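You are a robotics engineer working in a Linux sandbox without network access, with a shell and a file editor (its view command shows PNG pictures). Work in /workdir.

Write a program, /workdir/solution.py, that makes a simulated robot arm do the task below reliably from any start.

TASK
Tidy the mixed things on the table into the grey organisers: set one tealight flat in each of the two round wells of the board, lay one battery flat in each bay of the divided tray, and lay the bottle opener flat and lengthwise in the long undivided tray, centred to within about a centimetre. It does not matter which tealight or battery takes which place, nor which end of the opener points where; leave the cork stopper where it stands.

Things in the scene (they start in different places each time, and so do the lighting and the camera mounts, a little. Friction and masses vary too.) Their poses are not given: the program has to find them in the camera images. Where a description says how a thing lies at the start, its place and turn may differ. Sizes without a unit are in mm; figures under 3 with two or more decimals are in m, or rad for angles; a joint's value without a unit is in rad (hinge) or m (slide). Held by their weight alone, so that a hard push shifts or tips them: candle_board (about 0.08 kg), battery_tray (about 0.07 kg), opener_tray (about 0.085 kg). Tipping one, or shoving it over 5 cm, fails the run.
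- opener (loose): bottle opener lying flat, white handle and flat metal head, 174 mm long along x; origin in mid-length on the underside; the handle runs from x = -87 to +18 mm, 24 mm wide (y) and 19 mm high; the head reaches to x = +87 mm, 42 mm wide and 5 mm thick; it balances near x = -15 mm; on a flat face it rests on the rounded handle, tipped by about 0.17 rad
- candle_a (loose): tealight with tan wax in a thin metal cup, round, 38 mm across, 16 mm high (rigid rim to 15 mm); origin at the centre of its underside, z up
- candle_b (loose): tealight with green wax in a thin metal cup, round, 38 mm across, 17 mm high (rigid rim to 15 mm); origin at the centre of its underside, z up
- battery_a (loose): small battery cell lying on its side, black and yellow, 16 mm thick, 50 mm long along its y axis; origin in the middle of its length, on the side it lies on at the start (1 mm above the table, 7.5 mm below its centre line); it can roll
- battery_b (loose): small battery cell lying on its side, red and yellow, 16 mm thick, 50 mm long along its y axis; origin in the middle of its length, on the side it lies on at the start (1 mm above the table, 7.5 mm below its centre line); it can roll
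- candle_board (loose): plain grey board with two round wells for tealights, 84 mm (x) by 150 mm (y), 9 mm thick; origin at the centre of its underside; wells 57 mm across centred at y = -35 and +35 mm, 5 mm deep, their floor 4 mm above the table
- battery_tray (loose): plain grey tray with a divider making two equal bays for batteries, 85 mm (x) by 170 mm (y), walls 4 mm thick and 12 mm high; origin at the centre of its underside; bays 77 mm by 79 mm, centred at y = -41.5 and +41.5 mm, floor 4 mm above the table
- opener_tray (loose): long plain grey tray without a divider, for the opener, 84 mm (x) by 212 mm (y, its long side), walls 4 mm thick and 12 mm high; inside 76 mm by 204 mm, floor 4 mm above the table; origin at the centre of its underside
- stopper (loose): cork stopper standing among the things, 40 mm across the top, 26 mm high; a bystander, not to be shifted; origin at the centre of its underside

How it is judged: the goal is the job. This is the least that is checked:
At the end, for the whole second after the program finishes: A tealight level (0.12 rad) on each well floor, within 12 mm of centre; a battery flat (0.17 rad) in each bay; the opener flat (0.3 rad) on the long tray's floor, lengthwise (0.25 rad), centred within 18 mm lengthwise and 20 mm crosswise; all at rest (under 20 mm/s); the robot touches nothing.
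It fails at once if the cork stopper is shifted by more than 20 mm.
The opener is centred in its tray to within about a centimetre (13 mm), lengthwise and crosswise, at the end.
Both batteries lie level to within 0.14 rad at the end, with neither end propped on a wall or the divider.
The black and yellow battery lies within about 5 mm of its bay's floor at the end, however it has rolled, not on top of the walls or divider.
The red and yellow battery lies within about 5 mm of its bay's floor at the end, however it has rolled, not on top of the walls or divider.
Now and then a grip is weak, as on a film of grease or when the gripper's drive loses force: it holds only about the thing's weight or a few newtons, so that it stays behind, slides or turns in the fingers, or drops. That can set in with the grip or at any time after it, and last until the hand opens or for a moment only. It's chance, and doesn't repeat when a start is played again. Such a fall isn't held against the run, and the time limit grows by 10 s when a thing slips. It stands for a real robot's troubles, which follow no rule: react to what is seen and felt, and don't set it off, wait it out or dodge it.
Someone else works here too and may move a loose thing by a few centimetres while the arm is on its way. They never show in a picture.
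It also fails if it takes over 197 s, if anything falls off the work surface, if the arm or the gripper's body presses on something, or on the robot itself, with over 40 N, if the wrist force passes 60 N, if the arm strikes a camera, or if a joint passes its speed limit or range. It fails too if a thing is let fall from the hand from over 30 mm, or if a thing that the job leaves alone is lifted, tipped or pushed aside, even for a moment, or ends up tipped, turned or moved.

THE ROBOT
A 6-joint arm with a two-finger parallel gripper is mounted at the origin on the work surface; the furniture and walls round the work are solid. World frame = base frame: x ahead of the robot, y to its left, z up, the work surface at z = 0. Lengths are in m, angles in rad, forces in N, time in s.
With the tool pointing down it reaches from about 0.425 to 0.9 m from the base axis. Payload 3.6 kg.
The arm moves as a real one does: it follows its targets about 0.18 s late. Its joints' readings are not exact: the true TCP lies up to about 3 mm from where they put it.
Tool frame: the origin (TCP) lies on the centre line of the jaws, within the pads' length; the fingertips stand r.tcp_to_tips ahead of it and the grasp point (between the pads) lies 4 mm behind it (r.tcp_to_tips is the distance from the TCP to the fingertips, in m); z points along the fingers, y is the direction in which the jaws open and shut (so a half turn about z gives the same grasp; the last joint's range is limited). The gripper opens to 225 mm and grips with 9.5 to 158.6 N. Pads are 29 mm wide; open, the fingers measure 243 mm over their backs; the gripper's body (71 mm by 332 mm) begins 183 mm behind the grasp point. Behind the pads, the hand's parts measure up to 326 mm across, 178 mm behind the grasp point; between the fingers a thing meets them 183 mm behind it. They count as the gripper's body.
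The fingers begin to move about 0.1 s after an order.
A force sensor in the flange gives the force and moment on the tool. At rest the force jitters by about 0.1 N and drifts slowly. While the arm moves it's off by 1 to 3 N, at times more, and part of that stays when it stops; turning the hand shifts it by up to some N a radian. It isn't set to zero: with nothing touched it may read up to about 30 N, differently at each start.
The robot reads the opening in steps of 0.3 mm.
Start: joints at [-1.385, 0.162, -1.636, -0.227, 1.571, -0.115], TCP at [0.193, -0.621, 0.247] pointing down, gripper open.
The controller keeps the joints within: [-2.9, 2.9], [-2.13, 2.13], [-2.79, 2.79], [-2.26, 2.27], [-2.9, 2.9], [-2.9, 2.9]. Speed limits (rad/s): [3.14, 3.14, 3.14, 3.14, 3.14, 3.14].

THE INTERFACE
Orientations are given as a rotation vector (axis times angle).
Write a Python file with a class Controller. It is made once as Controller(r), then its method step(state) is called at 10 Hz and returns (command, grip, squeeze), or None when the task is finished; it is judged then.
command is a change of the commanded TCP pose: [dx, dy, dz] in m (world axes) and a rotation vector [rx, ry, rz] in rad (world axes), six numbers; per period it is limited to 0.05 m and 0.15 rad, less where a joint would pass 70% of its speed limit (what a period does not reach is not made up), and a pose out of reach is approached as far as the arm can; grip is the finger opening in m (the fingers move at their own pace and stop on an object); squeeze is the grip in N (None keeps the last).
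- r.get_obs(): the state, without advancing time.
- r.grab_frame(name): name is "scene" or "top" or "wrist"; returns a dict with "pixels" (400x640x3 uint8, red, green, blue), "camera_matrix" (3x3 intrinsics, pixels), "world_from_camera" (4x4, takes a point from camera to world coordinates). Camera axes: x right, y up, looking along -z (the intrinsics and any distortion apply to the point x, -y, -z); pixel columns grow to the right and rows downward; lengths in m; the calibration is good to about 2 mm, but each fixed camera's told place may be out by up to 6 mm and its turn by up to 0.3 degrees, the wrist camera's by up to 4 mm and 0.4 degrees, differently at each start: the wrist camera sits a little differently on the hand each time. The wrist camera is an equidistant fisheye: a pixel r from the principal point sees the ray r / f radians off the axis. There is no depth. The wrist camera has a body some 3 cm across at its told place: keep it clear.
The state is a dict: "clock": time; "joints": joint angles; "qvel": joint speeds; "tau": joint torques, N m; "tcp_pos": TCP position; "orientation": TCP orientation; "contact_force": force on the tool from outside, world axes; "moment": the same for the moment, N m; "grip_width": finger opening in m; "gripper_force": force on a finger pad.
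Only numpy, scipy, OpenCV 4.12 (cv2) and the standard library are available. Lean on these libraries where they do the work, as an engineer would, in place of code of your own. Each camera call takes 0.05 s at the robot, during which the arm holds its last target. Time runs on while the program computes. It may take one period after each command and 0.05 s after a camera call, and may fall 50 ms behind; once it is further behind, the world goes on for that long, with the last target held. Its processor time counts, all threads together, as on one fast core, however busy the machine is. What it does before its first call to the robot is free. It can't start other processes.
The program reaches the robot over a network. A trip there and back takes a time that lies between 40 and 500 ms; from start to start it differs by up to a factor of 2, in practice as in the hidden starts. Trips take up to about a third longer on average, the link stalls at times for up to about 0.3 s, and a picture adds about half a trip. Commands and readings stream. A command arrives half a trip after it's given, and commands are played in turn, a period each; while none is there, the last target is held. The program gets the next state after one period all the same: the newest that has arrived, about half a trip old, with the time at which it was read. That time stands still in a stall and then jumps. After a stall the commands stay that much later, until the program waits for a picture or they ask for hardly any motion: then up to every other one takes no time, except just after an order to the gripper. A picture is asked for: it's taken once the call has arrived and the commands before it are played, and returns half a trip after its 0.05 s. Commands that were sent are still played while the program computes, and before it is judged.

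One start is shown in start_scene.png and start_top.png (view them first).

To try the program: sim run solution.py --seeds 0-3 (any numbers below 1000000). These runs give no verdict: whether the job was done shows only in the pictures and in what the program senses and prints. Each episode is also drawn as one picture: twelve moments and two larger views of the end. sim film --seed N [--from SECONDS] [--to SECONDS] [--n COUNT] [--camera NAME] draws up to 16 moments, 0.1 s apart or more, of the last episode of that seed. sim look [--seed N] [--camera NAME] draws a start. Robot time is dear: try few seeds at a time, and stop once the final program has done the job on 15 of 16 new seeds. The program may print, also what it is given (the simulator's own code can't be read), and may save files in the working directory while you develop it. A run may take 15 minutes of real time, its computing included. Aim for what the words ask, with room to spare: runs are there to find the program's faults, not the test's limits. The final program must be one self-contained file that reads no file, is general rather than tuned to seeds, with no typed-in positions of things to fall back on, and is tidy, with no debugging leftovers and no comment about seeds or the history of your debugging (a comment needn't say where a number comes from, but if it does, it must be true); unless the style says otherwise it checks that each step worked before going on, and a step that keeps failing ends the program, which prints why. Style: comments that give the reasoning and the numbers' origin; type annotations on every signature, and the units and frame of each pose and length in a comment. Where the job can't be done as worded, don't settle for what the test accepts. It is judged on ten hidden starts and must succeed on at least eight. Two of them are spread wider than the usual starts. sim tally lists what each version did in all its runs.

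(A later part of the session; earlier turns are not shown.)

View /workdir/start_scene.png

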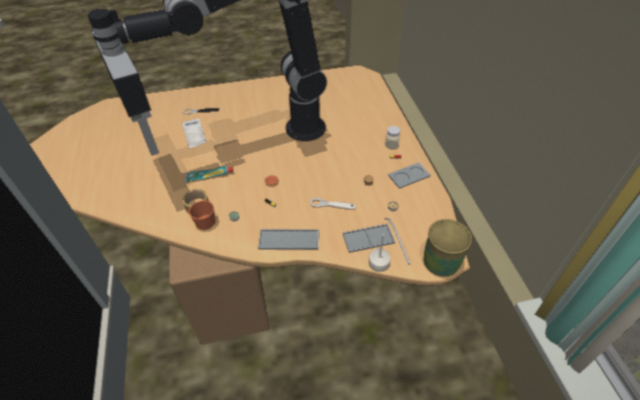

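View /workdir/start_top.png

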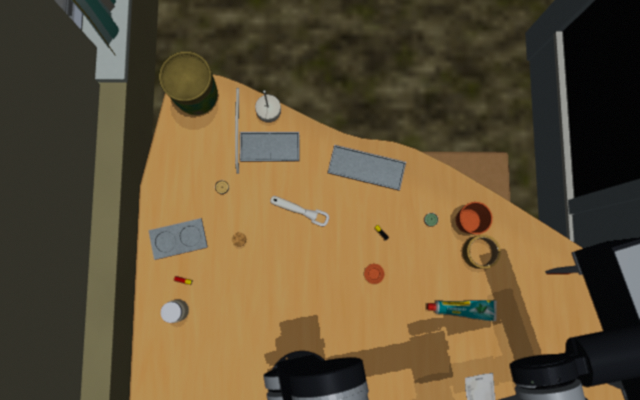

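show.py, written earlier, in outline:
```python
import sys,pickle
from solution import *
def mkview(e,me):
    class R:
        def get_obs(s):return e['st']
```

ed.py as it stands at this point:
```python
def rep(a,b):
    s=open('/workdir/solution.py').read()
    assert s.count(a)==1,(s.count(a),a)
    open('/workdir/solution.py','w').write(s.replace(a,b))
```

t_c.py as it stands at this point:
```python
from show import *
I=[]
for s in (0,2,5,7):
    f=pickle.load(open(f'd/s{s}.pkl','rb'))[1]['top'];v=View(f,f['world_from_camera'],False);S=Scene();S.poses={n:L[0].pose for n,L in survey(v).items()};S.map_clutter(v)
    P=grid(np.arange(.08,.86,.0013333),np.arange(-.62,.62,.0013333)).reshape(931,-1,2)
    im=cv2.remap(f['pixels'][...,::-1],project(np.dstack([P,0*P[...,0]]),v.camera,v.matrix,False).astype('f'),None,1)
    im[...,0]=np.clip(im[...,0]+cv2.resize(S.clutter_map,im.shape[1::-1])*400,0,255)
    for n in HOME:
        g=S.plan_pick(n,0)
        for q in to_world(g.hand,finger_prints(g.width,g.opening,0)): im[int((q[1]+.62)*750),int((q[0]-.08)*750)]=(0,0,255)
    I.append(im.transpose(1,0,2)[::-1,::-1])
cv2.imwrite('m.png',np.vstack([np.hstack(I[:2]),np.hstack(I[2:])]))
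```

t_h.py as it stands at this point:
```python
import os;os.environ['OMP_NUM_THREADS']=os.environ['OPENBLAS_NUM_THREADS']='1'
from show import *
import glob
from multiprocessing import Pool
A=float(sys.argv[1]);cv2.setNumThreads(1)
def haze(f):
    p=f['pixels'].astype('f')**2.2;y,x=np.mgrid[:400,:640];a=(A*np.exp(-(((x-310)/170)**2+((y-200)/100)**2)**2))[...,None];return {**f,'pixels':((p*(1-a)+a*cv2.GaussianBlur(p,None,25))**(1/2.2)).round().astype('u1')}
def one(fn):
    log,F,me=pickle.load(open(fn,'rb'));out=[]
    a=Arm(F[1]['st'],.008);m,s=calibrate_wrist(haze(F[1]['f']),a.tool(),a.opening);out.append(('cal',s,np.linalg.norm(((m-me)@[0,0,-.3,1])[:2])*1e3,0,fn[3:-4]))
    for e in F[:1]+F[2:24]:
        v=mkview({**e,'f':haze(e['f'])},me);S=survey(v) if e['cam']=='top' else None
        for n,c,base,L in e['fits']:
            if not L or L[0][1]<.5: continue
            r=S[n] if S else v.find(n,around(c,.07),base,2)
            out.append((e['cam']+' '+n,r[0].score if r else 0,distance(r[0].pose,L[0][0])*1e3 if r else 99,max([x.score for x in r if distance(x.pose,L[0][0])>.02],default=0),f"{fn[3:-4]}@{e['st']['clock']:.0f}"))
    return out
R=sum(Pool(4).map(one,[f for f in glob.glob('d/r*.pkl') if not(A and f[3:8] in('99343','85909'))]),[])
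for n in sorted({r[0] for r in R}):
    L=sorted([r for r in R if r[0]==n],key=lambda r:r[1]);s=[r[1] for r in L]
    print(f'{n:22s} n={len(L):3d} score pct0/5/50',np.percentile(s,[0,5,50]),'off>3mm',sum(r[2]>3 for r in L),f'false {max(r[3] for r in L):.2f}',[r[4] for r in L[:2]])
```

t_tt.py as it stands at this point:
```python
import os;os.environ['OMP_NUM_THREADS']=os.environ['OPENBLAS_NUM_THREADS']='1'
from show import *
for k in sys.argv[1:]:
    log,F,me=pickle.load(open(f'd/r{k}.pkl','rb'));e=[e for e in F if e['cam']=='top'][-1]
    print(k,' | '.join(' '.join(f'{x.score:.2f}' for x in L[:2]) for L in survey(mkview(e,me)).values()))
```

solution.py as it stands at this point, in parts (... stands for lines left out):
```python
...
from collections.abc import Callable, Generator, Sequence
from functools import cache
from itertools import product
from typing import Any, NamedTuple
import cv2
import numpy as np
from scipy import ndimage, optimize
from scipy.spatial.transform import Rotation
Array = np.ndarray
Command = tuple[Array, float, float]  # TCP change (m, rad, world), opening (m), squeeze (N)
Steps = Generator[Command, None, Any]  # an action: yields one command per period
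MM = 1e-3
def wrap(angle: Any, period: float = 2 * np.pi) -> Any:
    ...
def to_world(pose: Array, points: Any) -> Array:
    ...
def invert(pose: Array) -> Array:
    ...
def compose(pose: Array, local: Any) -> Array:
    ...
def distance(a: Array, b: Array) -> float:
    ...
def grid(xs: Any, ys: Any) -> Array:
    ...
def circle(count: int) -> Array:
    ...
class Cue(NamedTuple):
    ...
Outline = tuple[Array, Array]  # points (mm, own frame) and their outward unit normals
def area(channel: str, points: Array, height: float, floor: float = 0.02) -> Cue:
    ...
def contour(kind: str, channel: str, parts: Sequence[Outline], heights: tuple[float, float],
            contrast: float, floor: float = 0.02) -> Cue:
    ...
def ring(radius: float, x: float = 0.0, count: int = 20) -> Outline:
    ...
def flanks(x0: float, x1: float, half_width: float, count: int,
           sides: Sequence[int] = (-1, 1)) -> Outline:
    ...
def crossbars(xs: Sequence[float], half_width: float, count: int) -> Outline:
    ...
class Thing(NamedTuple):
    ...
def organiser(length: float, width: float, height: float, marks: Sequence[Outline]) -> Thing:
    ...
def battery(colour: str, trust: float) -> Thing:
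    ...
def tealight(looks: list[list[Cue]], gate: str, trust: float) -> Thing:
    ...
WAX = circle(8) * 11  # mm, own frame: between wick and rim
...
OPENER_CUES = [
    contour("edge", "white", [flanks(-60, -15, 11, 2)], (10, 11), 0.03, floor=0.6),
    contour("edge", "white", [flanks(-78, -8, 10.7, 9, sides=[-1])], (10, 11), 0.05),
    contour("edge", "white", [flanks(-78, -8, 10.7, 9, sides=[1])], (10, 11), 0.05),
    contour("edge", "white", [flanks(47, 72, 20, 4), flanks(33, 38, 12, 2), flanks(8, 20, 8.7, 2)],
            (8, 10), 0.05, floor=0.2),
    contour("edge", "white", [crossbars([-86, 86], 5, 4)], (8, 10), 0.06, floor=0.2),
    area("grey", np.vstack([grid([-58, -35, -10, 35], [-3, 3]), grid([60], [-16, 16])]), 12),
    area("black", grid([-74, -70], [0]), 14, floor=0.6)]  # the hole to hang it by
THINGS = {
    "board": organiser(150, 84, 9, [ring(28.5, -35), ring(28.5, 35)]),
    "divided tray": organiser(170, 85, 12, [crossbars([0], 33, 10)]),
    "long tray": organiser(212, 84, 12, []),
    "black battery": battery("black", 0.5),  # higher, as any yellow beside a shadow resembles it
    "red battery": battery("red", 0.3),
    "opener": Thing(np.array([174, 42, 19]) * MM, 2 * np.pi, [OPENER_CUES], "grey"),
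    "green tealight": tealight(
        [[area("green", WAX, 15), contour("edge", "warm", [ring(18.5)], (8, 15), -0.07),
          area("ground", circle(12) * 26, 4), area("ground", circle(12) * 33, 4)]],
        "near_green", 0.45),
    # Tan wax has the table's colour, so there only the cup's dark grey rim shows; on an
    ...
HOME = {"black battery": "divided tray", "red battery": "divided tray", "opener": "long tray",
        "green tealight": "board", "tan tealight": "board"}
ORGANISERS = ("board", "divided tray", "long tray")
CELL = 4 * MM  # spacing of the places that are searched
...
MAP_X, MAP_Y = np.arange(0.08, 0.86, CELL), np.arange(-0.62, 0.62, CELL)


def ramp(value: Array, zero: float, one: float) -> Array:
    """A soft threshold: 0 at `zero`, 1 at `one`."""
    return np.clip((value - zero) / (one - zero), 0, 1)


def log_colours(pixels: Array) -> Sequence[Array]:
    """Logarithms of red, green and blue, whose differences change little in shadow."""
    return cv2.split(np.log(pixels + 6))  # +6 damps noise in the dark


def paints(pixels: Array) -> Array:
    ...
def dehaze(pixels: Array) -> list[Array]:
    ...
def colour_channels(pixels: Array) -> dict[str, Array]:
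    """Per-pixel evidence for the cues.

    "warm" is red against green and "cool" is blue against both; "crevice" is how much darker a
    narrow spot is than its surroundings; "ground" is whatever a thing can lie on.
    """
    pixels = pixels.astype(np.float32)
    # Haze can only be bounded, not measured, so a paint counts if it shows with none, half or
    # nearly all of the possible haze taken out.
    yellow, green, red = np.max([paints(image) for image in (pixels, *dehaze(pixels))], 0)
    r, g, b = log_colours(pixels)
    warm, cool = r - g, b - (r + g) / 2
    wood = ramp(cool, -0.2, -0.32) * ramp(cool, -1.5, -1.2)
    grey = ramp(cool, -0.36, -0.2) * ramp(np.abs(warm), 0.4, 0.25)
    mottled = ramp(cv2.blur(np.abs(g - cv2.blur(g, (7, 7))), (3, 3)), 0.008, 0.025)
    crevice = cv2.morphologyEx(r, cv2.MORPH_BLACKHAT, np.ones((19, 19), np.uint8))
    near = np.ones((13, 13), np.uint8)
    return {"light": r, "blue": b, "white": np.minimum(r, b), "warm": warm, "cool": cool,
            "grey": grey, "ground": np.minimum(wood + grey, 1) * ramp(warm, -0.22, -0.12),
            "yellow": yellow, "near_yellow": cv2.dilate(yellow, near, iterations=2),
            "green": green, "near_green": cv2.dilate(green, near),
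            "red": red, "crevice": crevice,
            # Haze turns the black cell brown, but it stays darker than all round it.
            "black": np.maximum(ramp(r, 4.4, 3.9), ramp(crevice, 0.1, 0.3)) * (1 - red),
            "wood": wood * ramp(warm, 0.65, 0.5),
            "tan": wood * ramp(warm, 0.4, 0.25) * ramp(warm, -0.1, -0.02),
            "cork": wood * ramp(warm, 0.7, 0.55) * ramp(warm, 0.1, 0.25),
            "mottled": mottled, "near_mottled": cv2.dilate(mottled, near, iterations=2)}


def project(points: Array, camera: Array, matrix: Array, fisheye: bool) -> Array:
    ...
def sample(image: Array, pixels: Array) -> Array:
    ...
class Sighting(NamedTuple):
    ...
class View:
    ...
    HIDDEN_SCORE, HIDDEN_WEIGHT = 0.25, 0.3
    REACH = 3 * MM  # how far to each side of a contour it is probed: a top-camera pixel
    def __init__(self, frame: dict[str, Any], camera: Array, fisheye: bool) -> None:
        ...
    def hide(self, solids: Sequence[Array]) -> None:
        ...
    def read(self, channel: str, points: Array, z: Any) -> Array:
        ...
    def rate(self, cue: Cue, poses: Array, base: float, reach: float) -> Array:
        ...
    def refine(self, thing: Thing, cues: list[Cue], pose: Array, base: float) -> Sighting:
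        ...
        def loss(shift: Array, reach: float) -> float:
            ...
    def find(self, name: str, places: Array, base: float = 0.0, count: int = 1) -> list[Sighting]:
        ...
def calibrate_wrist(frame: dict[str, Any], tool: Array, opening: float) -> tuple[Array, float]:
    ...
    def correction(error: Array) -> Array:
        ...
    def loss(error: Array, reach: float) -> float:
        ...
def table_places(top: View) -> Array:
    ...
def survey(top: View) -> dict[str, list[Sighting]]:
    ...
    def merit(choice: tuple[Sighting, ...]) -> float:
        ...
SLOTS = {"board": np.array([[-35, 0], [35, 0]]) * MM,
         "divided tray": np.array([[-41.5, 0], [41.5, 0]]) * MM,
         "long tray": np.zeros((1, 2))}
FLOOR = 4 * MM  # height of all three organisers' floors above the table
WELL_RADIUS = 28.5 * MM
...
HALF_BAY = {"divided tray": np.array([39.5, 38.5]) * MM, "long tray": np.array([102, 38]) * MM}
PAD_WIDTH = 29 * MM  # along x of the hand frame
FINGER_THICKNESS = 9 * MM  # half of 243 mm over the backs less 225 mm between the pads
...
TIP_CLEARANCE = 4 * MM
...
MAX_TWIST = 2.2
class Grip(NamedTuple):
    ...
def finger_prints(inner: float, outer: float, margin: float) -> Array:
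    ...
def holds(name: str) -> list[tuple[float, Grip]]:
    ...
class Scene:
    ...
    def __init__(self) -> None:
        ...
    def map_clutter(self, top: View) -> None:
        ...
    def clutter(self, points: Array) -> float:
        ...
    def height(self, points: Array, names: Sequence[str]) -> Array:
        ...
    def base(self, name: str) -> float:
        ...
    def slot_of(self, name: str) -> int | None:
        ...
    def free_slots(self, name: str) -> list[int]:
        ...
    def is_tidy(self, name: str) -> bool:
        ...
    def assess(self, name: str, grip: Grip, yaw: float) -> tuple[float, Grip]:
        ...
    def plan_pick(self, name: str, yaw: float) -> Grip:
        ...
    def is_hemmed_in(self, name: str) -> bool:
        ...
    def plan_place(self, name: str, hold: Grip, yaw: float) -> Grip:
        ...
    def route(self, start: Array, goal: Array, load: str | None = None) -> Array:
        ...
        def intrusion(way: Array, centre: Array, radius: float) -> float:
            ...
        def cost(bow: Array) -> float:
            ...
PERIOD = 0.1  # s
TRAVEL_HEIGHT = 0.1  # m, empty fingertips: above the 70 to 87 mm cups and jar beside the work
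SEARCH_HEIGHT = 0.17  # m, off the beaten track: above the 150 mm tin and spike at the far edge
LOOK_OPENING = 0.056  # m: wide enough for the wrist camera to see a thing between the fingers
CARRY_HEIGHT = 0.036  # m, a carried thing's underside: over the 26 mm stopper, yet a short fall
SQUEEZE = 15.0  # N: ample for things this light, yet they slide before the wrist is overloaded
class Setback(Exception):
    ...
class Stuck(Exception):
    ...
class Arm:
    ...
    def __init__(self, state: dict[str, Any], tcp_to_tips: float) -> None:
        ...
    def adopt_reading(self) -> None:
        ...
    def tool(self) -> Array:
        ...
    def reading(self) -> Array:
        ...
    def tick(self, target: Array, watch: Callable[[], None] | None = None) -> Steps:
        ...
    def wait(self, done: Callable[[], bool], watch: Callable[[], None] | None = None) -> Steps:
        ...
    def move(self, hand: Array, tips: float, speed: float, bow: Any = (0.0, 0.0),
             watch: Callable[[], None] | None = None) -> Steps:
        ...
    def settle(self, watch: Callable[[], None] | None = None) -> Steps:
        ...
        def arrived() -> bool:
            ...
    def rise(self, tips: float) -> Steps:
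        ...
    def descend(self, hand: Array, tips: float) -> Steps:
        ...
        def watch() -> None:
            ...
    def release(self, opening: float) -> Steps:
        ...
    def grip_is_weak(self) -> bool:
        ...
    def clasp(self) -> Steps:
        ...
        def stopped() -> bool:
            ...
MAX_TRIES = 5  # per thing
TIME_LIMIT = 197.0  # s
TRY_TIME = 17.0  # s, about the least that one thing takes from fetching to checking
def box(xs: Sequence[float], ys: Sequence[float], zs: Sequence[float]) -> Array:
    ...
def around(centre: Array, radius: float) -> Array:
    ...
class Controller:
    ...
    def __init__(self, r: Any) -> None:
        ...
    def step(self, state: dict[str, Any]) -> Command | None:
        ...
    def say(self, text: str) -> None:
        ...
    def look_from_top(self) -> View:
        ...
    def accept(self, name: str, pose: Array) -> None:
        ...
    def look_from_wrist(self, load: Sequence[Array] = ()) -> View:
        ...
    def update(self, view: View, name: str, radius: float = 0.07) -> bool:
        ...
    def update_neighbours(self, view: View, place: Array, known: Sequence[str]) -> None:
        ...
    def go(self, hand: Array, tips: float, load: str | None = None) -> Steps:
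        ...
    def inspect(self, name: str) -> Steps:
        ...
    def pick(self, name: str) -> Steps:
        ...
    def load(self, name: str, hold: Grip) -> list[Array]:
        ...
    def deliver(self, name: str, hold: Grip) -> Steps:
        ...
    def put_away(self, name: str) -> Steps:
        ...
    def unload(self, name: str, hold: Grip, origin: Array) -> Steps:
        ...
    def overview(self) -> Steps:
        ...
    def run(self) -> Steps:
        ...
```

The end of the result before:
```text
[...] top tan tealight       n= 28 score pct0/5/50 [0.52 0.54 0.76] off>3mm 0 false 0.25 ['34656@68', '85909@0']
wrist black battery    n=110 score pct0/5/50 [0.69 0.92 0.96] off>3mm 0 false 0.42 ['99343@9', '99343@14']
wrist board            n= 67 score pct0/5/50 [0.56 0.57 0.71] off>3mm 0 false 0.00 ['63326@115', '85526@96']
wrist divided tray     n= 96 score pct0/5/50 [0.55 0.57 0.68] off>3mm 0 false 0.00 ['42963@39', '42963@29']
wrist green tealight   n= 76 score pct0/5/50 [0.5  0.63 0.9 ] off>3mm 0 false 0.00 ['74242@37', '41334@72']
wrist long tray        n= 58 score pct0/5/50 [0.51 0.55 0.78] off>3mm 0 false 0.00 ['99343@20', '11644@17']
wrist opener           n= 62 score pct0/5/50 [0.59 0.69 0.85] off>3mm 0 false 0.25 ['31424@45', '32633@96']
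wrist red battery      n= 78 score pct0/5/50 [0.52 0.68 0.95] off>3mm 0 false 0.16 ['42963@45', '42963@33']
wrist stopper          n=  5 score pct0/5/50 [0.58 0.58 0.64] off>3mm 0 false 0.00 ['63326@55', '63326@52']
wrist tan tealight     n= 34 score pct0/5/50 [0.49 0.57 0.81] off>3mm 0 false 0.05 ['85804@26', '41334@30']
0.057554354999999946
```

```bash
cd /workdir; cat > a.py <<'E'
from show import *
sys.argv=['',.35];exec(open('t_h.py').read().split('def one')[0].split('import Pool')[1])
I=[]
for k,T,h in((99343,19.6,0),(99343,21.9,0),(99343,12,0),(32633,26,1),(21671,55,1),(85804,38,1)):
    log,F,me=pickle.load(open(f'd/r{k}.pkl','rb'));e=min(F,key=lambda e:abs(e['st']['clock']-T));p=(haze(e['f']) if h else e['f'])['pixels'].astype('f');d=dehaze(p)
    if not h:
        for y in(196,228): print(k,T,y,p[y,304],d[0][y,304],d[1][y,304],cv2.blur(p**2.2,(71,71))[y,304]**(1/2.2))
    I.append(np.vstack([cv2.resize(x[130:270,235:375,::-1].clip(0,255).astype('u1'),None,fx=2,fy=2) for x in(p,*d)]))
cv2.imwrite('m.png',np.hstack(I))
E
python3 a.py
```

View /workdir/m.png

```text
99343 19.6 196 [177. 109.  69.] [175.74 104.26  65.51] [174.57  99.68  62.11] [192.73 156.88 103.16]
99343 19.6 228 [199. 163. 107.] [199.56 163.57 107.38] [200.07 164.09 107.73] [190.93 154.75 101.43]
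99343 21.9 196 [158. 102.  64.] [154.67  93.91  57.82] [151.16  84.62  50.52] [179.62 145.49  95.76]
99343 21.9 228 [192. 165.  45.] [192.77 166.06  45.  ] [193.43 166.97  45.  ] [173.92 138.98  91.6 ]
99343 12 196 [142. 113.  75.] [132.04 103.51  67.67] [120.47  92.22  58.74] [192.61 159.51 109.7 ]
99343 12 228 [169. 142.  59.] [168.42 141.81  53.91] [167.88 141.64  48.69] [176.65 144.54 103.38]
```

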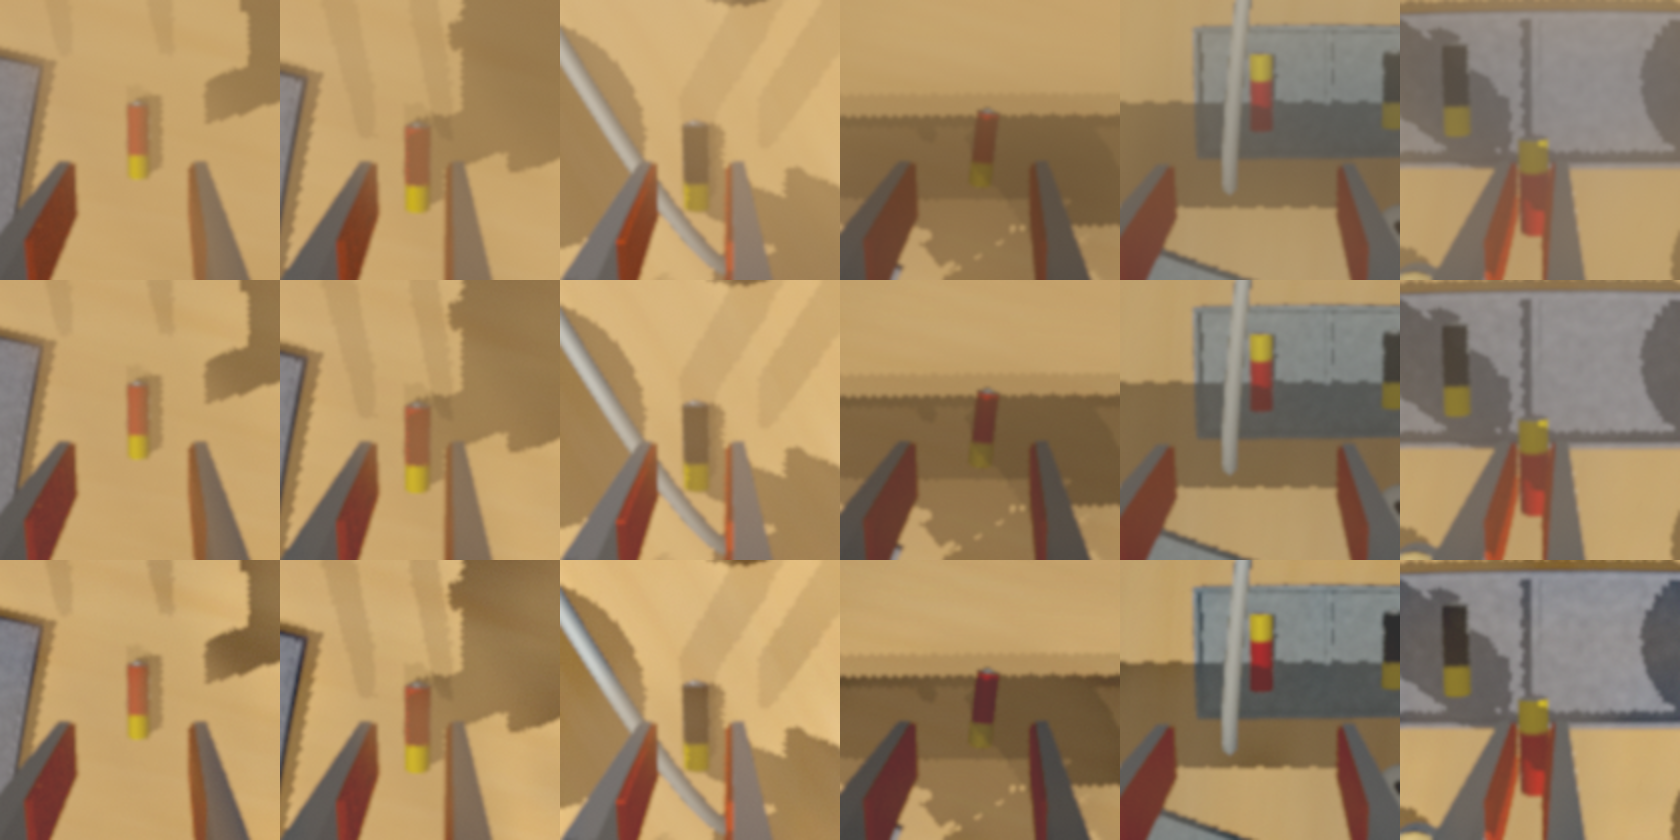

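```bash
cd /workdir; python3 - <<'E'
from ed import rep
def between(a,b):
    s=open('solution.py').read();i=s.index(a);return s[i:s.index(b,i)]
rep(between("def log_colours","    near = np.ones"),'''def excess(image: Array, size: int) -> Array:
    """How far spots narrower than `size` pixels rise above their surroundings."""
    smooth = cv2.blur(image, (3, 3))  # or noise would set the surroundings' level
    return image - cv2.morphologyEx(smooth, cv2.MORPH_OPEN, np.ones((size, size), np.uint8))


def colour_channels(pixels: Array) -> dict[str, Array]:
    """Per-pixel evidence for the cues.  Differences of logarithms change little in shadow; the
    ramps were set by trial on practice pictures, to tell the things from the wood and clutter.

    "warm" is red against green and "cool" is blue against both; "crevice" is how much darker a
    narrow spot is than its surroundings; "ground" is whatever a thing can lie on.
    """
    r, g, b = cv2.split(np.log(pixels.astype(np.float32) + 6))  # +6 damps noise in the dark
    warm, cool = r - g, b - (r + g) / 2
    wood = ramp(cool, -0.2, -0.32) * ramp(cool, -1.5, -1.2)
    grey = ramp(cool, -0.36, -0.2) * ramp(np.abs(warm), 0.4, 0.25)
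    # A smudge on the lens washes a thing's colour toward that of its surroundings, so a paint
    # counts if it is strong, or if it is faint but stands out.  From the wrist a cell is up to
    # 15 pixels wide and a tealight 36.
    yellow = (np.maximum(ramp(g - b, 0.7, 1.1), ramp(excess(g - b, 19), 0.1, 0.22))
              * ramp(warm, 0.4, 0.28))
    red = np.maximum(ramp(warm, 0.5, 0.85),
                     ramp(excess(warm, 19), 0.08, 0.18) * ramp(warm, 0.3, 0.4))
    green = (np.maximum(ramp(g - np.maximum(r, b), 0.01, 0.07), ramp(excess(-warm, 41), 0.08, 0.14)
                        * ramp(warm, 0.1, 0.05) * ramp(g - b, 0.12, 0.2))
             * ramp(warm, -0.7, -0.5) * ramp(cool, -0.6, -0.4))  # not the deep green of the tin
    mottled = ramp(cv2.blur(np.abs(g - cv2.blur(g, (7, 7))), (3, 3)), 0.008, 0.025)
    crevice = excess(-r, 25)  # wide enough for a cell together with its shadow
''')
E
awk 'length>100{print FNR}' solution.py; python3 show.py -r 99343@3-24 85909@8-12; echo haze; python3 t_h.py .35; echo clear; python3 t_h.py 0; python3 t_c.py
```

View /workdir/m.png

```text
8.8 black battery 0.70 648.7,167.5,2.61 [1.  1.  0.7 1. ]; long tray 0.17 544.6,326.5,1.69 [0.65 0.43 0.59]; 
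12.0 black battery 0.75 649.2,167.7,2.59 [1.   1.   0.75 1.  ]; 
13.9 black battery 0.70 649.2,167.5,2.61 [1.  1.  0.7 1. ]; long tray 0.16 552.4,329.7,1.62 [0.65 0.38 0.63]; 
16.2 black battery 0.68 649.3,167.8,2.58 [1.   1.   0.7  0.97]; 
19.6 red battery 0.73 444.4,257.5,1.83 [1.   1.   0.73 1.  ]; long tray 0.51 554.8,331.7,1.61 [0.83 0.8  0.77]; 
21.9 red battery 0.68 445.1,257.7,1.84 [1.   0.94 0.72 1.  ]; 
9.0 green tealight 0.92 592.1,292.0,0.00 [1.   0.92 1.   1.  ]; divided tray 0.35 488.4,322.5,1.43 [0.83 0.78 0.78 0.7 ]; 
11.0 green tealight 0.83 592.6,291.8,0.00 [1.   0.89 1.   0.93]; 
haze
cal                    n= 20 score pct0/5/50 [0.39 0.41 0.51] off>3mm 0 false 0.00 ['61539', '32633']
top black battery      n= 29 score pct0/5/50 [0.67 0.72 0.87] off>3mm 0 false 0.62 ['54452@0', '85804@0']
top board              n= 29 score pct0/5/50 [0.5  0.53 0.69] off>3mm 0 false 0.00 ['19434@105', '85804@100']
top divided tray       n= 29 score pct0/5/50 [0.38 0.41 0.63] off>3mm 1 false 0.00 ['54452@109', '85804@0']
top green tealight     n= 29 score pct0/5/50 [0.63 0.74 0.9 ] off>3mm 0 false 0.52 ['41334@0', '41334@110']
top long tray          n= 29 score pct0/5/50 [0.71 0.73 0.81] off>3mm 0 false 0.00 ['19434@105', '19434@0']
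top opener             n= 28 score pct0/5/50 [0.82 0.86 0.95] off>3mm 0 false 0.27 ['85804@100', '41334@110']
top red battery        n= 28 score pct0/5/50 [0.57 0.69 0.85] off>3mm 0 false 0.50 ['85804@0', '94706@0']
top stopper            n= 24 score pct0/5/50 [0.22 0.25 0.57] off>3mm 6 false 0.36 ['63326@0', '15955@0']
top tan tealight       n= 27 score pct0/5/50 [0.28 0.37 0.59] off>3mm 1 false 0.32 ['54452@109', '34656@68']
wrist black battery    n=108 score pct0/5/50 [0.55 0.71 0.81] off>3mm 0 false 0.24 ['34656@38', '31424@63']
wrist board            n= 67 score pct0/5/50 [0.48 0.51 0.61] off>3mm 0 false 0.00 ['34656@107', '19434@83']
wrist divided tray     n= 96 score pct0/5/50 [0.46 0.49 0.55] off>3mm 0 false 0.00 ['6636@42', '19434@27']
wrist green tealight   n= 75 score pct0/5/50 [0.2  0.35 0.79] off>3mm 0 false 0.06 ['74242@121', '61539@121']
wrist long tray        n= 57 score pct0/5/50 [0.43 0.49 0.73] off>3mm 0 false 0.00 ['19434@64', '85804@55']
wrist opener           n= 62 score pct0/5/50 [0.54 0.65 0.81] off>3mm 0 false 0.22 ['31424@45', '32633@82']
wrist red battery      n= 78 score pct0/5/50 [0.39 0.64 0.78] off>3mm 0 false 0.00 ['42963@45', '42963@33']
wrist stopper          n=  5 score pct0/5/50 [0.17 0.17 0.2 ] off>3mm 0 false 0.00 ['63326@52', '34656@47']
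wrist tan tealight     n= 34 score pct0/5/50 [0.37 0.44 0.64] off>3mm 0 false 0.04 ['85804@26', '41334@30']
clear
cal                    n= 22 score pct0/5/50 [0.51 0.59 0.68] off>3mm 0 false 0.00 ['61539', '85909']
top black battery      n= 31 score pct0/5/50 [0.94 0.95 0.97] off>3mm 0 false 0.72 ['85804@100', '54452@0']
top board              n= 31 score pct0/5/50 [0.65 0.7  0.81] off>3mm 0 false 0.00 ['85804@100', '54452@109']
top divided tray       n= 31 score pct0/5/50 [0.61 0.63 0.83] off>3mm 0 false 0.00 ['85804@0', '85804@100']
top green tealight     n= 31 score pct0/5/50 [0.76 0.9  0.98] off>3mm 0 false 0.45 ['41334@0', '34656@0']
top long tray          n= 31 score pct0/5/50 [0.89 0.9  0.92] off>3mm 0 false 0.00 ['94706@0', '63326@0']
top opener             n= 30 score pct0/5/50 [0.92 0.92 0.98] off>3mm 0 false 0.37 ['85804@100', '41334@110']
top red battery        n= 30 score pct0/5/50 [0.92 0.95 0.97] off>3mm 0 false 0.50 ['85804@100', '11644@0']
top stopper            n= 25 score pct0/5/50 [0.51 0.6  0.76] off>3mm 0 false 0.38 ['99343@0', '15955@0']
top tan tealight       n= 28 score pct0/5/50 [0.52 0.54 0.76] off>3mm 0 false 0.25 ['34656@68', '85909@0']
wrist black battery    n=110 score pct0/5/50 [0.7  0.92 0.96] off>3mm 0 false 0.57 ['99343@14', '99343@9']
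wrist board            n= 67 score pct0/5/50 [0.56 0.57 0.71] off>3mm 0 false 0.00 ['63326@115', '85526@96']
wrist divided tray     n= 96 score pct0/5/50 [0.55 0.57 0.68] off>3mm 0 false 0.00 ['42963@39', '42963@29']
wrist green tealight   n= 76 score pct0/5/50 [0.5  0.62 0.9 ] off>3mm 0 false 0.23 ['74242@37', '41334@27']
wrist long tray        n= 58 score pct0/5/50 [0.51 0.55 0.78] off>3mm 0 false 0.00 ['99343@20', '11644@17']
wrist opener           n= 62 score pct0/5/50 [0.59 0.69 0.86] off>3mm 0 false 0.25 ['31424@45', '32633@96']
wrist red battery      n= 78 score pct0/5/50 [0.59 0.82 0.95] off>3mm 1 false 0.29 ['42963@33', '42963@45']
wrist stopper          n=  5 score pct0/5/50 [0.58 0.58 0.64] off>3mm 0 false 0.00 ['63326@55', '63326@52']
wrist tan tealight     n= 34 score pct0/5/50 [0.49 0.57 0.81] off>3mm 0 false 0.05 ['85804@26', '41334@30']
```

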